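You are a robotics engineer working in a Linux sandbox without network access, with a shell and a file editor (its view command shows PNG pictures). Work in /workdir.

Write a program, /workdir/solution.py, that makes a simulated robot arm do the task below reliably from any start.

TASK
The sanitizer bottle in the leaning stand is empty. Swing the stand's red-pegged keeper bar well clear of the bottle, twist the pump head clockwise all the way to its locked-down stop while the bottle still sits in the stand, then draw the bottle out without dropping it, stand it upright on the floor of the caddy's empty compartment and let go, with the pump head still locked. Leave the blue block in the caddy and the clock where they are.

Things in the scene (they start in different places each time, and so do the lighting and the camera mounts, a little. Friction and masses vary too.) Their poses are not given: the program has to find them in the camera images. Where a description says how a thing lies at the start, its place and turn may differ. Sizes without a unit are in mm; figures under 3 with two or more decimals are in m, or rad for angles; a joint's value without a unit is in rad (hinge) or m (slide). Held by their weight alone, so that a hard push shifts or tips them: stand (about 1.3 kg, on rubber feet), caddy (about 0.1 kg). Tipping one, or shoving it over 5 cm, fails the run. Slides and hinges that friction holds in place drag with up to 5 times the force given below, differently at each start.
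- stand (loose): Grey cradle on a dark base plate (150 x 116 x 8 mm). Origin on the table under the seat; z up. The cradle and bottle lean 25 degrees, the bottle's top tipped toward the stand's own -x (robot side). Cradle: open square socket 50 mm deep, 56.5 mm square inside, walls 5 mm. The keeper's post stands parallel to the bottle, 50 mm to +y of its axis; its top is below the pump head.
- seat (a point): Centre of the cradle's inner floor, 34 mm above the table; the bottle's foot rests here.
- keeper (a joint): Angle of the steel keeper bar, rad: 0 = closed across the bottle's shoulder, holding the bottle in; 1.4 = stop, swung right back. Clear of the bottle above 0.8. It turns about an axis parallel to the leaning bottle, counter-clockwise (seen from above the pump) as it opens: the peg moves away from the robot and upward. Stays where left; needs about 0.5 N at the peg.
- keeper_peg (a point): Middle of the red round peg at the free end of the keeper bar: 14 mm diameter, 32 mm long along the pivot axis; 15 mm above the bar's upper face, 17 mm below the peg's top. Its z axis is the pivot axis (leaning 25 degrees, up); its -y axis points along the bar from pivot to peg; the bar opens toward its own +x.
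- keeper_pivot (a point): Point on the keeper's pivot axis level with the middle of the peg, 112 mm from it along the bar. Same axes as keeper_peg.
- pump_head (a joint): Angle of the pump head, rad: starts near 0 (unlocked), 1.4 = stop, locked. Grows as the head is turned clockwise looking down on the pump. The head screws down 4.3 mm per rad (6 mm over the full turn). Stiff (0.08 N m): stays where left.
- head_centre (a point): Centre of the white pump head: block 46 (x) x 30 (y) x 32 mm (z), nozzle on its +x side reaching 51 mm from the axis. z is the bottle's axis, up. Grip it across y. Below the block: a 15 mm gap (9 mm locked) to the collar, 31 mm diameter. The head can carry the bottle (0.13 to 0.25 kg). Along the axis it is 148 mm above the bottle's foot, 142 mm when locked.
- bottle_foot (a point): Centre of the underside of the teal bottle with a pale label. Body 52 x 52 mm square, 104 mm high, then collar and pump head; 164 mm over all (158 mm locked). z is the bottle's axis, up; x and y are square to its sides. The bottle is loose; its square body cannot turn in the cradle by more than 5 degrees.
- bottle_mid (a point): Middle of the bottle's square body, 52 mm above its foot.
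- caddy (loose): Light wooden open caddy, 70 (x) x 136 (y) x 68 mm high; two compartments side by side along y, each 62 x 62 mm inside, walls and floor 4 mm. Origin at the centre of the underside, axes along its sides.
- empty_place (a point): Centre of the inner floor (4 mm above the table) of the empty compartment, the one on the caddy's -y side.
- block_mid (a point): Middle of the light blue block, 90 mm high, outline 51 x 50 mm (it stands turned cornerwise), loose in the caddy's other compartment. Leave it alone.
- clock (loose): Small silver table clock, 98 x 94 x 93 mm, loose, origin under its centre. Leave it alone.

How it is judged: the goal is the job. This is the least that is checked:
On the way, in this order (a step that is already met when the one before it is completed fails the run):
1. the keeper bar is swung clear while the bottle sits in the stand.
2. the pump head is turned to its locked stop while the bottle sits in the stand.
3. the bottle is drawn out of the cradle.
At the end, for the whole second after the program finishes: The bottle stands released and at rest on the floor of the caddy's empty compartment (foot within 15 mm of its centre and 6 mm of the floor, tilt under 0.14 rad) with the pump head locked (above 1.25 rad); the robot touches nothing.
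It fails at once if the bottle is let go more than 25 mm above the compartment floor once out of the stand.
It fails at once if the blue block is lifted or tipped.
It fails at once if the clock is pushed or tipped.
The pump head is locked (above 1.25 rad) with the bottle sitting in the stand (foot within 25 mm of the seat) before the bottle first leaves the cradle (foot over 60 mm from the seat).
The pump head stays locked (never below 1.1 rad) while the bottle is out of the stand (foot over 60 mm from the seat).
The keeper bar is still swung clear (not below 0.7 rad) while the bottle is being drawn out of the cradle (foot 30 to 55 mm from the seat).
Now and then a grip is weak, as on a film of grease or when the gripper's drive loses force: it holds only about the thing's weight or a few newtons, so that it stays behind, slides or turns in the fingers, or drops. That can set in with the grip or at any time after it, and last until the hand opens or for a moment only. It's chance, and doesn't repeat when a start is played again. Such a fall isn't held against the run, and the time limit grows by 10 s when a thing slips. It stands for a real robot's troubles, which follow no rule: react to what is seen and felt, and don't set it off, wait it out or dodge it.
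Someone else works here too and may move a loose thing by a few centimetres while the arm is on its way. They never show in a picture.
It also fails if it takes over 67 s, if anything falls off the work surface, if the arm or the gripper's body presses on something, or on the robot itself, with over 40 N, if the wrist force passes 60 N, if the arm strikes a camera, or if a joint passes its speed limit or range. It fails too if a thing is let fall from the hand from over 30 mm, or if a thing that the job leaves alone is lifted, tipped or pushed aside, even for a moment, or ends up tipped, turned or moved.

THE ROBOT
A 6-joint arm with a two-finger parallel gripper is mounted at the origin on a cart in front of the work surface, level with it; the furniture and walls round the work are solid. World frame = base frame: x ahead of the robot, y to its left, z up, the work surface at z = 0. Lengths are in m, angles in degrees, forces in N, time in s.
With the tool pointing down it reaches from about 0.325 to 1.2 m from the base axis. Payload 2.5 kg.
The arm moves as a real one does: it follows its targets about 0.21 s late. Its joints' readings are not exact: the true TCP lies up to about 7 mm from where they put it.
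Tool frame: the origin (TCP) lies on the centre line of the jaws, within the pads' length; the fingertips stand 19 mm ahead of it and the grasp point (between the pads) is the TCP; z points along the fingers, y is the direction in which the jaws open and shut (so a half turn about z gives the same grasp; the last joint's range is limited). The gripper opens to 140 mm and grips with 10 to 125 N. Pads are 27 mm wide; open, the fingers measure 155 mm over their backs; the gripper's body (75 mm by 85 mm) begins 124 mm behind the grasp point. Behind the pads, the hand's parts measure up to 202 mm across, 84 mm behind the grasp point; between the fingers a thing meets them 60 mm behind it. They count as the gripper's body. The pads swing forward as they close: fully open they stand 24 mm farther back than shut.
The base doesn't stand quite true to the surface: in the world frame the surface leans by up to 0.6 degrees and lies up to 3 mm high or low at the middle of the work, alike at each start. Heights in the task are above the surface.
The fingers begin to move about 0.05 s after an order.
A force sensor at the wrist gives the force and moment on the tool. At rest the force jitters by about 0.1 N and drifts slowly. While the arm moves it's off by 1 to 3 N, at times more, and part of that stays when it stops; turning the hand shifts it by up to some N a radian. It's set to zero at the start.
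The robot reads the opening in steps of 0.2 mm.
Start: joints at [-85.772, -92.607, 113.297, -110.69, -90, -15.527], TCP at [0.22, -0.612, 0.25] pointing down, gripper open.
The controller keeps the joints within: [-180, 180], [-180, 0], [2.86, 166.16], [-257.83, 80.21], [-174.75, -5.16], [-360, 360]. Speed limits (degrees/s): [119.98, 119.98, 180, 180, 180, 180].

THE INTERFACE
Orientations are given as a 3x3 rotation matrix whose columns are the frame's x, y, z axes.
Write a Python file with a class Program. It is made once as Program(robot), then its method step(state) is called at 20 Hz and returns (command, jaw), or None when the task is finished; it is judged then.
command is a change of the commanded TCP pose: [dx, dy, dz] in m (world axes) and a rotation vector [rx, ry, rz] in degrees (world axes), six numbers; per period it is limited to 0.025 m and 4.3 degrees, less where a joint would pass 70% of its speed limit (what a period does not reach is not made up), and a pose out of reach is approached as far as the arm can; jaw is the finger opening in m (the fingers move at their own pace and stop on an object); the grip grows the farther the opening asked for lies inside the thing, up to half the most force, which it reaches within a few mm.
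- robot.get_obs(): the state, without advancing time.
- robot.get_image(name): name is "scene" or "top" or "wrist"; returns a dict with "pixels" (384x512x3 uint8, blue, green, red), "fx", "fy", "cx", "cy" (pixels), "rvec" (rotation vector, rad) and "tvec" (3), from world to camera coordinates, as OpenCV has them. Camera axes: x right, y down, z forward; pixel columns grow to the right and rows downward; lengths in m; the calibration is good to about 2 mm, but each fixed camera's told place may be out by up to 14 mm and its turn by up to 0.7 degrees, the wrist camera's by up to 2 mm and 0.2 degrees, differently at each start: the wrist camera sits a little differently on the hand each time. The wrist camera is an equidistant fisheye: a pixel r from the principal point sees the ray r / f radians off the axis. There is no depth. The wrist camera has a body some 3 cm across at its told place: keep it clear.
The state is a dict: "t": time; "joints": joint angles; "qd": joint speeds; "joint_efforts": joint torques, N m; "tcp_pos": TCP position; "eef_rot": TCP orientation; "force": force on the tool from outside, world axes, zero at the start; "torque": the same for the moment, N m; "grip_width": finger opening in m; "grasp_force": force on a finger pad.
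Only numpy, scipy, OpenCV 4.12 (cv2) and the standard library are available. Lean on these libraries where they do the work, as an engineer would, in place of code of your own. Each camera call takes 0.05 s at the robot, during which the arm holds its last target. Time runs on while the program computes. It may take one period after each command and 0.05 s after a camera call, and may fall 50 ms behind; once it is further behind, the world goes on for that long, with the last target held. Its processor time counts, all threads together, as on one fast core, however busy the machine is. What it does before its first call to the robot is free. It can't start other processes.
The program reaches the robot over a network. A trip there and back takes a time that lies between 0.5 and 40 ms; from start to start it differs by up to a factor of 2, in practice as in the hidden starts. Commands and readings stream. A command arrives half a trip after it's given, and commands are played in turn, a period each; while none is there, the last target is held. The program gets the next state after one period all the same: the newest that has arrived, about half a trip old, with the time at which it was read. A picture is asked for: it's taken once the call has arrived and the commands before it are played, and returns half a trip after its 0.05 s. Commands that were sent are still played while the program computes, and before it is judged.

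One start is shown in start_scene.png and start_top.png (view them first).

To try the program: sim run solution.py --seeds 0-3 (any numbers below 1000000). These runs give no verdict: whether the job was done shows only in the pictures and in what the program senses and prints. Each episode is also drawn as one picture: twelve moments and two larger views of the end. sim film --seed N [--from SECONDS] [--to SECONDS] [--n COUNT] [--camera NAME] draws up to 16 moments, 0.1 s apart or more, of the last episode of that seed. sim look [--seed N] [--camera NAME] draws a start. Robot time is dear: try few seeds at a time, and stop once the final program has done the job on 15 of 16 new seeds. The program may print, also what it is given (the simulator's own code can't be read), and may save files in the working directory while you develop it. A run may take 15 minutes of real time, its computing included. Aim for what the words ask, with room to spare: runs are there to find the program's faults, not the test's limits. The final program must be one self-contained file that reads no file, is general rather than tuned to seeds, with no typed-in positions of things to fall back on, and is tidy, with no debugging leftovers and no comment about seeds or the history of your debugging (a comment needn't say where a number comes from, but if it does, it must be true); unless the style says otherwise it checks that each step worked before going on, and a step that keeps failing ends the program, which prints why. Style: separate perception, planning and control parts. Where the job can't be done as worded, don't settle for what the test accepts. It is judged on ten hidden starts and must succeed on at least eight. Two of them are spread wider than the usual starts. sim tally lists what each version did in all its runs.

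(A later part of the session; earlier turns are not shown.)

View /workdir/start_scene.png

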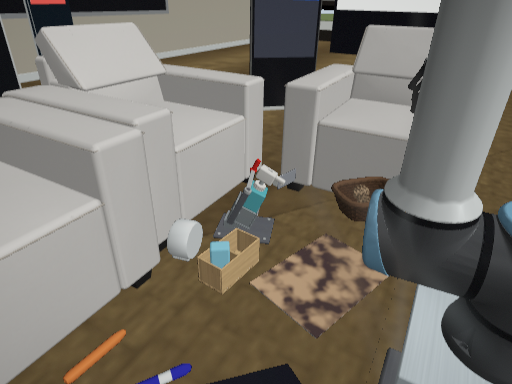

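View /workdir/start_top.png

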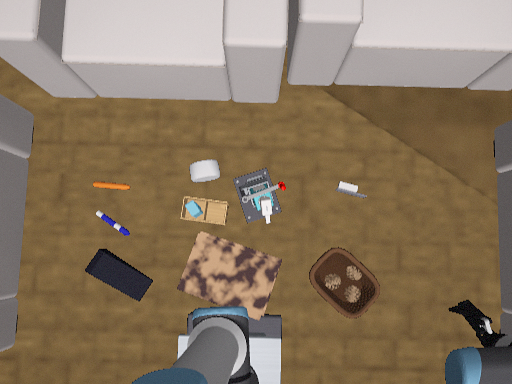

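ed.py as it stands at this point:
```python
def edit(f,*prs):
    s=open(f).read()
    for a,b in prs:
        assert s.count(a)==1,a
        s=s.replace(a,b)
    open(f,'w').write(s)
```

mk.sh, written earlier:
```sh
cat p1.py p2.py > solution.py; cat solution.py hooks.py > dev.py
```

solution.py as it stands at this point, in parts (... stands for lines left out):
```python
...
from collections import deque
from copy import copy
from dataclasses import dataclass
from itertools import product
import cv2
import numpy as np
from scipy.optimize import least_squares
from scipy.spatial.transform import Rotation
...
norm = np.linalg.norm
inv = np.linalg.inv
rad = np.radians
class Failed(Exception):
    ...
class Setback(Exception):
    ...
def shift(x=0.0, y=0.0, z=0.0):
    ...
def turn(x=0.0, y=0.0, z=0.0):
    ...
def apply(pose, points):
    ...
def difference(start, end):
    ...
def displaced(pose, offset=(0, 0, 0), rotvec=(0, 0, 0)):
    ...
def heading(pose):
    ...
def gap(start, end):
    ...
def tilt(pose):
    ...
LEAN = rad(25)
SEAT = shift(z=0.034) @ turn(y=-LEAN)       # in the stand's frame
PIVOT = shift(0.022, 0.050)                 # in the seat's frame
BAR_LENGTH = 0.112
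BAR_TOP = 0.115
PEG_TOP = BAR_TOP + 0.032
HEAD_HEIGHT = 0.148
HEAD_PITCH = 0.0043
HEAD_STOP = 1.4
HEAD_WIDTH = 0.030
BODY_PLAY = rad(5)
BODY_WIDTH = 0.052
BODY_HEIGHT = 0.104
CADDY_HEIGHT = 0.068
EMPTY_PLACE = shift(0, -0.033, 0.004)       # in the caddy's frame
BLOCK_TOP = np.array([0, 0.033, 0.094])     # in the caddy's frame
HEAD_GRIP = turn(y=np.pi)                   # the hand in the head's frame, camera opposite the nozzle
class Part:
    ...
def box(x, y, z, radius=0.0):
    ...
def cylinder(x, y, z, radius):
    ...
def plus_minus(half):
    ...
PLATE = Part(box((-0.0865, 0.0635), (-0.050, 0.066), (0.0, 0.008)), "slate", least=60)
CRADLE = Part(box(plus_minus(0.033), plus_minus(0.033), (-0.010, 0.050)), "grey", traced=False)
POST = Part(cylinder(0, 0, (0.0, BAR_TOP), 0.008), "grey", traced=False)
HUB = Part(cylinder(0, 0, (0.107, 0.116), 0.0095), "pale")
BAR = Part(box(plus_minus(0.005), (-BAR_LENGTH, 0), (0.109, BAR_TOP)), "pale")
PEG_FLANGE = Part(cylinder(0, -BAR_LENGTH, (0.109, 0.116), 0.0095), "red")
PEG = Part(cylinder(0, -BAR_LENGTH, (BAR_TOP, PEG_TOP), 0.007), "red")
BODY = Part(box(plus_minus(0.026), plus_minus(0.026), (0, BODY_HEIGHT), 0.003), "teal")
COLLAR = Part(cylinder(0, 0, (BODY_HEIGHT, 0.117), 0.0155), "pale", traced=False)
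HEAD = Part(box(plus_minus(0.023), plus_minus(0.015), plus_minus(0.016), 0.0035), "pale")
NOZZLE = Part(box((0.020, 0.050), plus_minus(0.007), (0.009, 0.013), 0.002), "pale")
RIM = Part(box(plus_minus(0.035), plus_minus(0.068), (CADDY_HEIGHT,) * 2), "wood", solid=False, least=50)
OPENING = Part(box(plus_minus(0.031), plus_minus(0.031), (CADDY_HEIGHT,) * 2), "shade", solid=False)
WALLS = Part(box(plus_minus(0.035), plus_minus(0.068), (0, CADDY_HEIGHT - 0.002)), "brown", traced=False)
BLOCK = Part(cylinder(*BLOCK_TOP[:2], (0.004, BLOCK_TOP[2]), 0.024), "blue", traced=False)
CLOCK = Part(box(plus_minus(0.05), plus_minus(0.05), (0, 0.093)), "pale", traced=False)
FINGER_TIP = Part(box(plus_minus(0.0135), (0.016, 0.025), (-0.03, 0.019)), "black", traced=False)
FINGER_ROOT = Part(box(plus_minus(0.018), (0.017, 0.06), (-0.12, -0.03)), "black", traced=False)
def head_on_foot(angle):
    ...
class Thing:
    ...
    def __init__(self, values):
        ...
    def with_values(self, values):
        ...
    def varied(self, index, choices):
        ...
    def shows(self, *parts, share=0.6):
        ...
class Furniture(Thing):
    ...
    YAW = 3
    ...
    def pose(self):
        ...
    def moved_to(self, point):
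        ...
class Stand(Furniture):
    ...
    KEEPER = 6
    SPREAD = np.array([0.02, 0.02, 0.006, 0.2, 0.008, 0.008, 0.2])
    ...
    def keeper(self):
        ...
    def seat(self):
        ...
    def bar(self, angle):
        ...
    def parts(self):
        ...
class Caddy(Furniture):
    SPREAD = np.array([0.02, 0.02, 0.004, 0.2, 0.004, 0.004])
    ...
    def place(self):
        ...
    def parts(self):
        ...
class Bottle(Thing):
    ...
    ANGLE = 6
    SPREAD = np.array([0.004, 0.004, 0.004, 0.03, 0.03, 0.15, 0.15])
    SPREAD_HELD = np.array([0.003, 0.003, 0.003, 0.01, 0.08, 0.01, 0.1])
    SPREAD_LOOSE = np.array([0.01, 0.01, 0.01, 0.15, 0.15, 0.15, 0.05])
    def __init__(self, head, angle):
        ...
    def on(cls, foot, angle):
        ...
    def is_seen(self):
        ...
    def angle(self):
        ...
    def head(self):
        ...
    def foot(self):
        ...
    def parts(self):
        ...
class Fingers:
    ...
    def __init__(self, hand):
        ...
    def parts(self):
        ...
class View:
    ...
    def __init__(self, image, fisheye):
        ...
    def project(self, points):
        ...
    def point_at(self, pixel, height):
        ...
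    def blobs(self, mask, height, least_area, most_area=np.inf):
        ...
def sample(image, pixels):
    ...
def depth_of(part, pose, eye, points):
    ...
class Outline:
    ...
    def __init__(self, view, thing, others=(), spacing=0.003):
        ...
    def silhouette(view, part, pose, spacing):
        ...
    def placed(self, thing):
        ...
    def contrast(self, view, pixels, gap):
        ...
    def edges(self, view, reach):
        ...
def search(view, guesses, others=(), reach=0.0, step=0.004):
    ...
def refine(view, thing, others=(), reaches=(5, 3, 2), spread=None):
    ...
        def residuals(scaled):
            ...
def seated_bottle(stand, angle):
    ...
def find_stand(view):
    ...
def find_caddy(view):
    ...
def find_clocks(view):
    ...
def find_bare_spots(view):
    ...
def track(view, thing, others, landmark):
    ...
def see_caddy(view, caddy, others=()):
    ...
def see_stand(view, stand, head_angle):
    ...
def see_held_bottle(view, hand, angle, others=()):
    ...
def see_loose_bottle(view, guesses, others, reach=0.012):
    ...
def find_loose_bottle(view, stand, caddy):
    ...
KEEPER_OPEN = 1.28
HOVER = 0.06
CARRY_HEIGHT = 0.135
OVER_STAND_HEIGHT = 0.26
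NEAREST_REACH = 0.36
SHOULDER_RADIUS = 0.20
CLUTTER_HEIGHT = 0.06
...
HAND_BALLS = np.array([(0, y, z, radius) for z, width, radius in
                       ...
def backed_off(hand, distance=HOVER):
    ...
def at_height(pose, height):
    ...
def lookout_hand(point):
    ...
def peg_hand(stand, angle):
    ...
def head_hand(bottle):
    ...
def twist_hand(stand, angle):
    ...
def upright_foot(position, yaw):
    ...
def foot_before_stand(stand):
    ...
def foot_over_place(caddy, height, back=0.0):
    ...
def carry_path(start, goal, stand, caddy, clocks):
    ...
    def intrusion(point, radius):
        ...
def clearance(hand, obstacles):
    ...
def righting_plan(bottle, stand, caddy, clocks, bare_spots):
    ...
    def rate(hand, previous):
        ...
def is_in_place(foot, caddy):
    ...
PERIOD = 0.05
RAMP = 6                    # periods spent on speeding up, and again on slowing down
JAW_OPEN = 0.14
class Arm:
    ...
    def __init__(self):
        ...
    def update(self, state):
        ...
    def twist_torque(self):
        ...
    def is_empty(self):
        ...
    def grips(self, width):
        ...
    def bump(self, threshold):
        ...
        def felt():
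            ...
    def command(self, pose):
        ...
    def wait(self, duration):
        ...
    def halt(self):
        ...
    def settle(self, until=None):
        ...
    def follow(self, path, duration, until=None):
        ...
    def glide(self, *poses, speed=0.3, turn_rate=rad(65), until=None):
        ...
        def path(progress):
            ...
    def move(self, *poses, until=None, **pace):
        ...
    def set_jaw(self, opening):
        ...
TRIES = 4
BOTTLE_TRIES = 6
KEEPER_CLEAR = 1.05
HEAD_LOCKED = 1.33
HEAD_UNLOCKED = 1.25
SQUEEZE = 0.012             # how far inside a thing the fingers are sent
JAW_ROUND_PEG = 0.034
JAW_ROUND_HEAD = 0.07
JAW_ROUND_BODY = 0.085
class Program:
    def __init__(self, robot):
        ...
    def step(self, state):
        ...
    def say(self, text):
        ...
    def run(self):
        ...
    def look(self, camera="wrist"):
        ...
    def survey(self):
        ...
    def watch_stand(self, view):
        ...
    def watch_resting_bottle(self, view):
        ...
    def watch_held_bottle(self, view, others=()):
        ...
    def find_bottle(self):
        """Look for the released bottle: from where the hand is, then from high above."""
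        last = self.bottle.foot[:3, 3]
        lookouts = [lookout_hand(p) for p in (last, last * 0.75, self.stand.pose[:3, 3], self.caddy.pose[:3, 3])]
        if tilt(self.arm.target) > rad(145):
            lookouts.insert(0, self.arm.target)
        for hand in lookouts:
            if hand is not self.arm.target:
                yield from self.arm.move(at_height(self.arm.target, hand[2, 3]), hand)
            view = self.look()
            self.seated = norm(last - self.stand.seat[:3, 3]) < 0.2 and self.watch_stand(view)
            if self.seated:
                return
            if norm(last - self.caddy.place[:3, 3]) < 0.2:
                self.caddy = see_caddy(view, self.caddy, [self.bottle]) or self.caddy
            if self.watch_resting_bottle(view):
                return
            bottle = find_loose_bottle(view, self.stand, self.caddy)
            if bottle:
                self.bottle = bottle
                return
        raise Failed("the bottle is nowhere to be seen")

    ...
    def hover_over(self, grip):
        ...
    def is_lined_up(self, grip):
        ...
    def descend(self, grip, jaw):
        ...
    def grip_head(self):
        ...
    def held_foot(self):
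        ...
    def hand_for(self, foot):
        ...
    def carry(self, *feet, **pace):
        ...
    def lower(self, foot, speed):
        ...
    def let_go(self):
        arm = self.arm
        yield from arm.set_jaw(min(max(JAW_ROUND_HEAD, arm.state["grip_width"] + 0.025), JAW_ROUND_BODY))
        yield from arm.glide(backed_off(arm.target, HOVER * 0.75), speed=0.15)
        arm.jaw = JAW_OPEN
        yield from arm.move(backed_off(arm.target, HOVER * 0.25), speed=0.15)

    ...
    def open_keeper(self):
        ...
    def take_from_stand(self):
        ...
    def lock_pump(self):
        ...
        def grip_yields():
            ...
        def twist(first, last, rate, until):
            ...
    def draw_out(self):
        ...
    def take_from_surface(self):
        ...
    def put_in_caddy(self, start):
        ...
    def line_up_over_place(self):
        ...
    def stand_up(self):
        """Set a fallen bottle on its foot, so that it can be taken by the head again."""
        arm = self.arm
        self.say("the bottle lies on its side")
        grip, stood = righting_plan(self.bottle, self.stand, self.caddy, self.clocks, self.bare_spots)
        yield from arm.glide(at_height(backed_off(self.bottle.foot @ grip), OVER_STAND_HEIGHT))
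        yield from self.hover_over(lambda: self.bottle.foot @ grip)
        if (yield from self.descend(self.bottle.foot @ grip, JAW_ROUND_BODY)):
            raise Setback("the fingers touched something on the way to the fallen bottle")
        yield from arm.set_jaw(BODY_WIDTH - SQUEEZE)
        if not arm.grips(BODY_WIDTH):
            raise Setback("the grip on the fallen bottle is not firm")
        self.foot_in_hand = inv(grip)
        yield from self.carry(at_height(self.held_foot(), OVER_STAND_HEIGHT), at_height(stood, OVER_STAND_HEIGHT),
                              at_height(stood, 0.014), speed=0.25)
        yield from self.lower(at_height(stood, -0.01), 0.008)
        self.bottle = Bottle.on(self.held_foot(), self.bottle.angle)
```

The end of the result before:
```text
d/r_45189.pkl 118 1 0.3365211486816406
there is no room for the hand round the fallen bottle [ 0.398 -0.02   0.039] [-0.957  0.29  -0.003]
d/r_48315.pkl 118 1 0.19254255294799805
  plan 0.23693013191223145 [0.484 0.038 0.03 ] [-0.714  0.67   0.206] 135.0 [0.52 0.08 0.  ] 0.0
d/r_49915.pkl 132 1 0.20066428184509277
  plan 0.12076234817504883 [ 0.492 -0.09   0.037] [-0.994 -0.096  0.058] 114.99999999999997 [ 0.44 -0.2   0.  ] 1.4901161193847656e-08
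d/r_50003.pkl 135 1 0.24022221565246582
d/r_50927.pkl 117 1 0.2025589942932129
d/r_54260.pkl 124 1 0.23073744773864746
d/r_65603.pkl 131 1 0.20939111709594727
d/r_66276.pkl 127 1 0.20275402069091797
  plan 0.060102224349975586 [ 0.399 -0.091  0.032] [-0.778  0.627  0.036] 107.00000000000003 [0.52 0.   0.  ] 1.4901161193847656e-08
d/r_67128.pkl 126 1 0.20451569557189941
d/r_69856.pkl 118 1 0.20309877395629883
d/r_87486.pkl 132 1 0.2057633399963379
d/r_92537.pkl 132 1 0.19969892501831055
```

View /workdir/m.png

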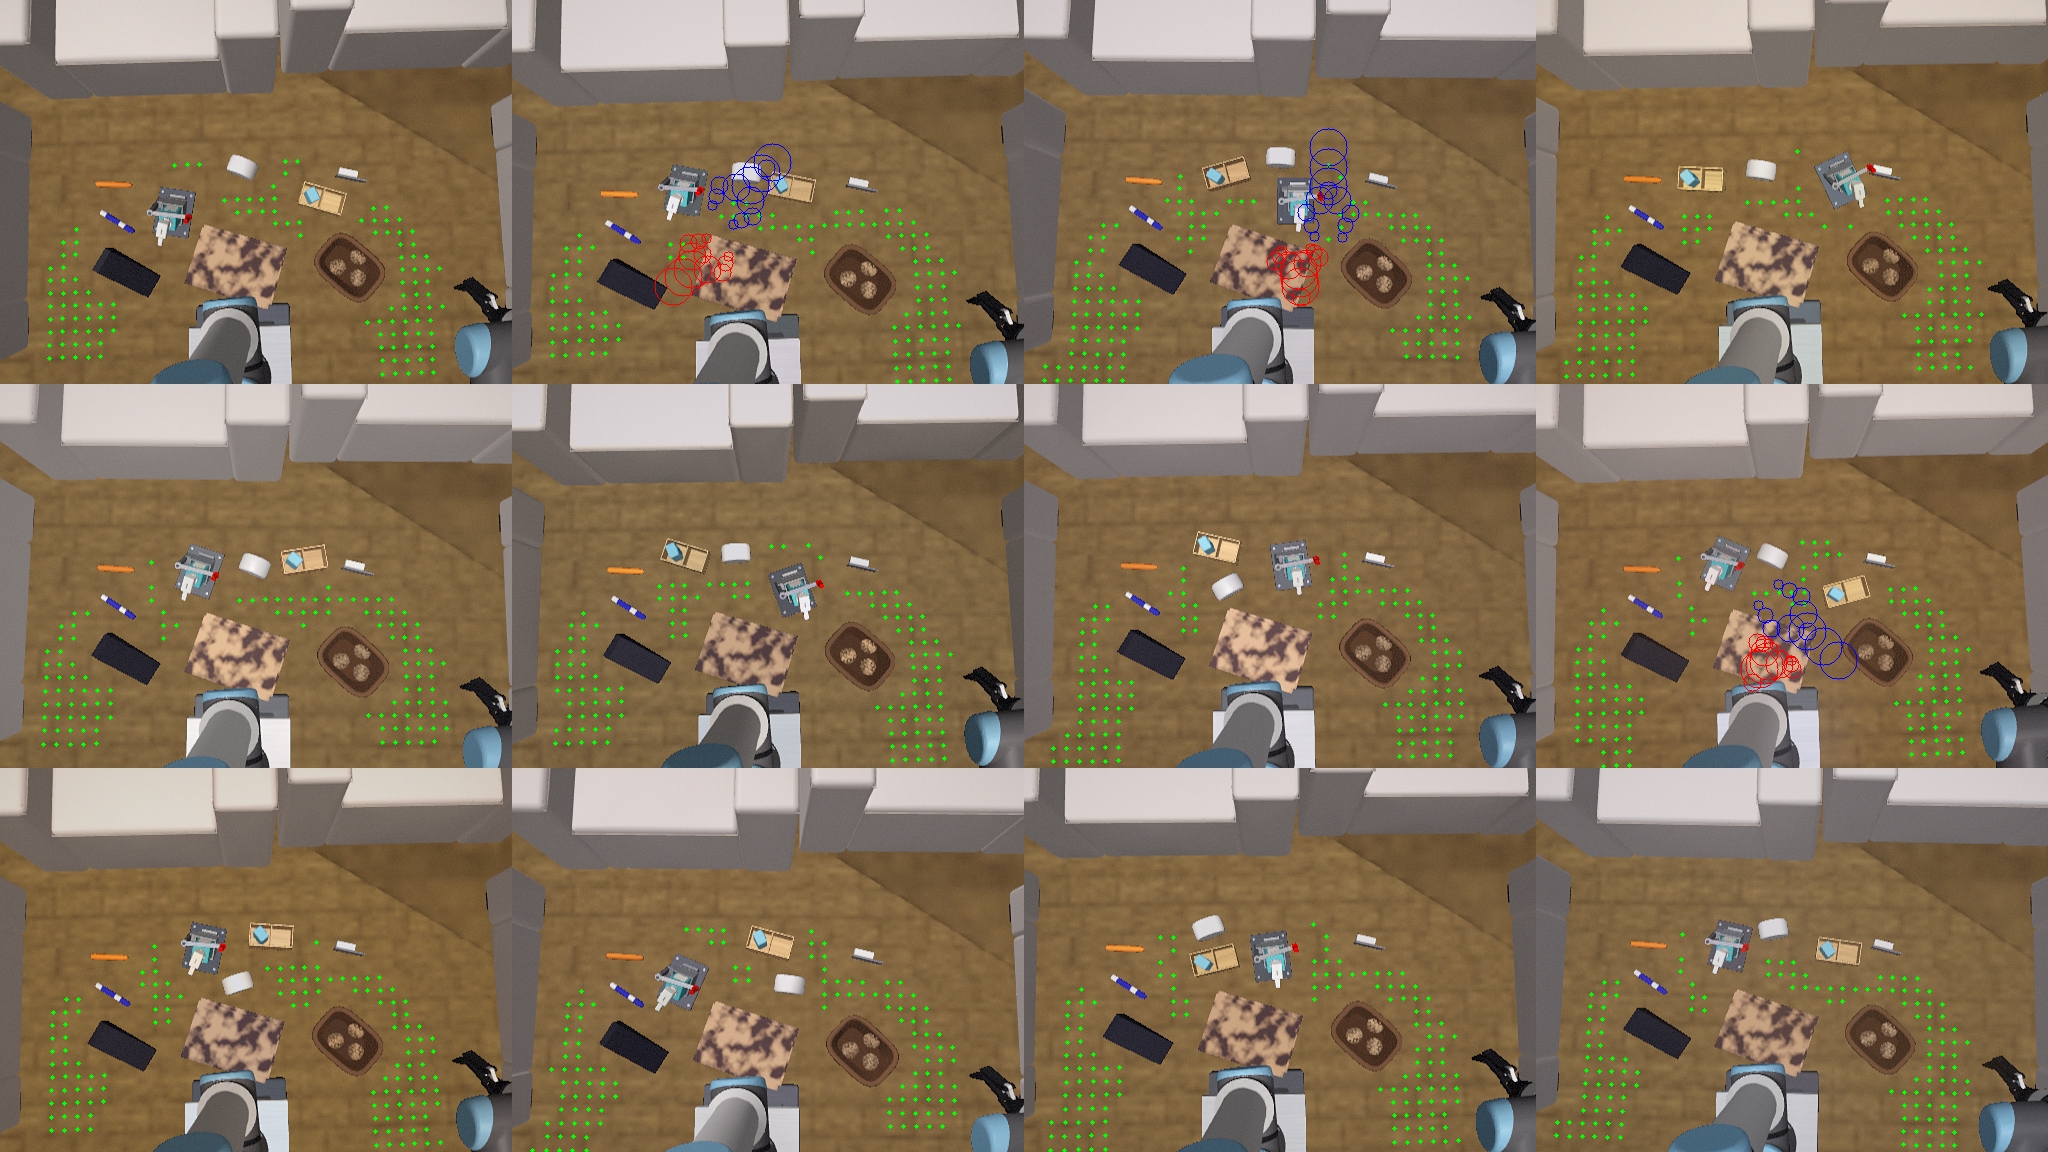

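```bash
cd /workdir; python3 - <<'E'
from ed import edit
edit('p2.py',('''        yield from arm.glide(backed_off(arm.target, HOVER * 0.75), speed=0.15)
        arm.jaw = JAW_OPEN
        yield from arm.move(backed_off(arm.target, HOVER * 0.25), speed=0.15)
''','''        yield from arm.move(backed_off(arm.target), speed=0.15)
'''),
('''        last = self.bottle.foot[:3, 3]
''','''        arm, last = self.arm, self.bottle.foot[:3, 3]
'''),
('''        if tilt(self.arm.target) > rad(145):
            lookouts.insert(0, self.arm.target)
        for hand in lookouts:
            if hand is not self.arm.target:
                yield from self.arm.move(at_height(self.arm.target, hand[2, 3]), hand)
''','''        faces_down = tilt(arm.target) > rad(145)
        for hand in [None] * int(faces_down) + lookouts:
            if hand is not None:
                yield from arm.glide(at_height(arm.target, hand[2, 3]))
                arm.jaw = JAW_OPEN
                yield from arm.move(hand)
'''),
('''        grip, stood = righting_plan(self.bottle, self.stand, self.caddy, self.clocks, self.bare_spots)
''','''        grip, stood = righting_plan(self.bottle, self.stand, self.caddy, self.clocks, self.bare_spots)
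        arm.jaw = JAW_ROUND_BODY
'''))
E
sh mk.sh; t(){ (cat dev.py; echo "$2"; cat inj.py) > dev_inj.py; sim run dev_inj.py --seeds $1; }
t 9 "TRIG='bottle drawn';DELAY=.1;DUR=.4;JAW=.034;SPOIL=False"
t 10 "TRIG='bottle drawn';DELAY=2;DUR=.06;JAW=.031;SPOIL=False"
t 12 "TRIG='bottle drawn';DELAY=2.02;DUR=.05;JAW=.0301;SPOIL=False"
```

```text
seed 9: ran (35.33 s, 4.48 s of it while the program computed)
  peaks (forces smoothed over 0.04 s; joint_speed as a share of its limit): {'wrist_N': 6.98, 'joint_speed': 0.33}
  printed:
      9.3 s  keeper at 1.26 rad
     17.7 s  pump head at 1.40 rad
     19.6 s  bottle drawn out
     20.9 s  the bottle has slipped out of the fingers
     33.5 s  giving up: the bottle is nowhere to be seen
    log 49915
seed 9 drawn, picture: /workdir/pics/film_18_9.png
1 run
seed 10: stopped at 32.68 s: the arm or the gripper's body pressed on something with over 40 N (32.68 s, 1.78 s of it while the program computed)
  peaks (forces smoothed over 0.04 s; joint_speed as a share of its limit): {'wrist_N': 5.82, 'joint_speed': 0.68}
  printed:
     10.2 s  keeper at 1.28 rad
     18.0 s  pump head at 1.40 rad
     19.9 s  bottle drawn out
     22.9 s  the bottle has slipped out of the fingers
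     28.1 s  the bottle lies on its side
seed 10 drawn, picture: /workdir/pics/film_19_10.png
1 run
seed 12: ran (32.78 s, 0.64 s of it while the program computed)
  peaks (forces smoothed over 0.04 s; joint_speed as a share of its limit): {'wrist_N': 6.23, 'joint_speed': 0.39}
  printed:
     10.3 s  keeper at 1.26 rad
     17.9 s  pump head at 1.40 rad
     19.9 s  bottle drawn out
     31.4 s  done: the bottle stands in the caddy, pump head at 1.40 rad
    log 76568
seed 12 drawn, picture: /workdir/pics/film_20_12.png
1 run
```

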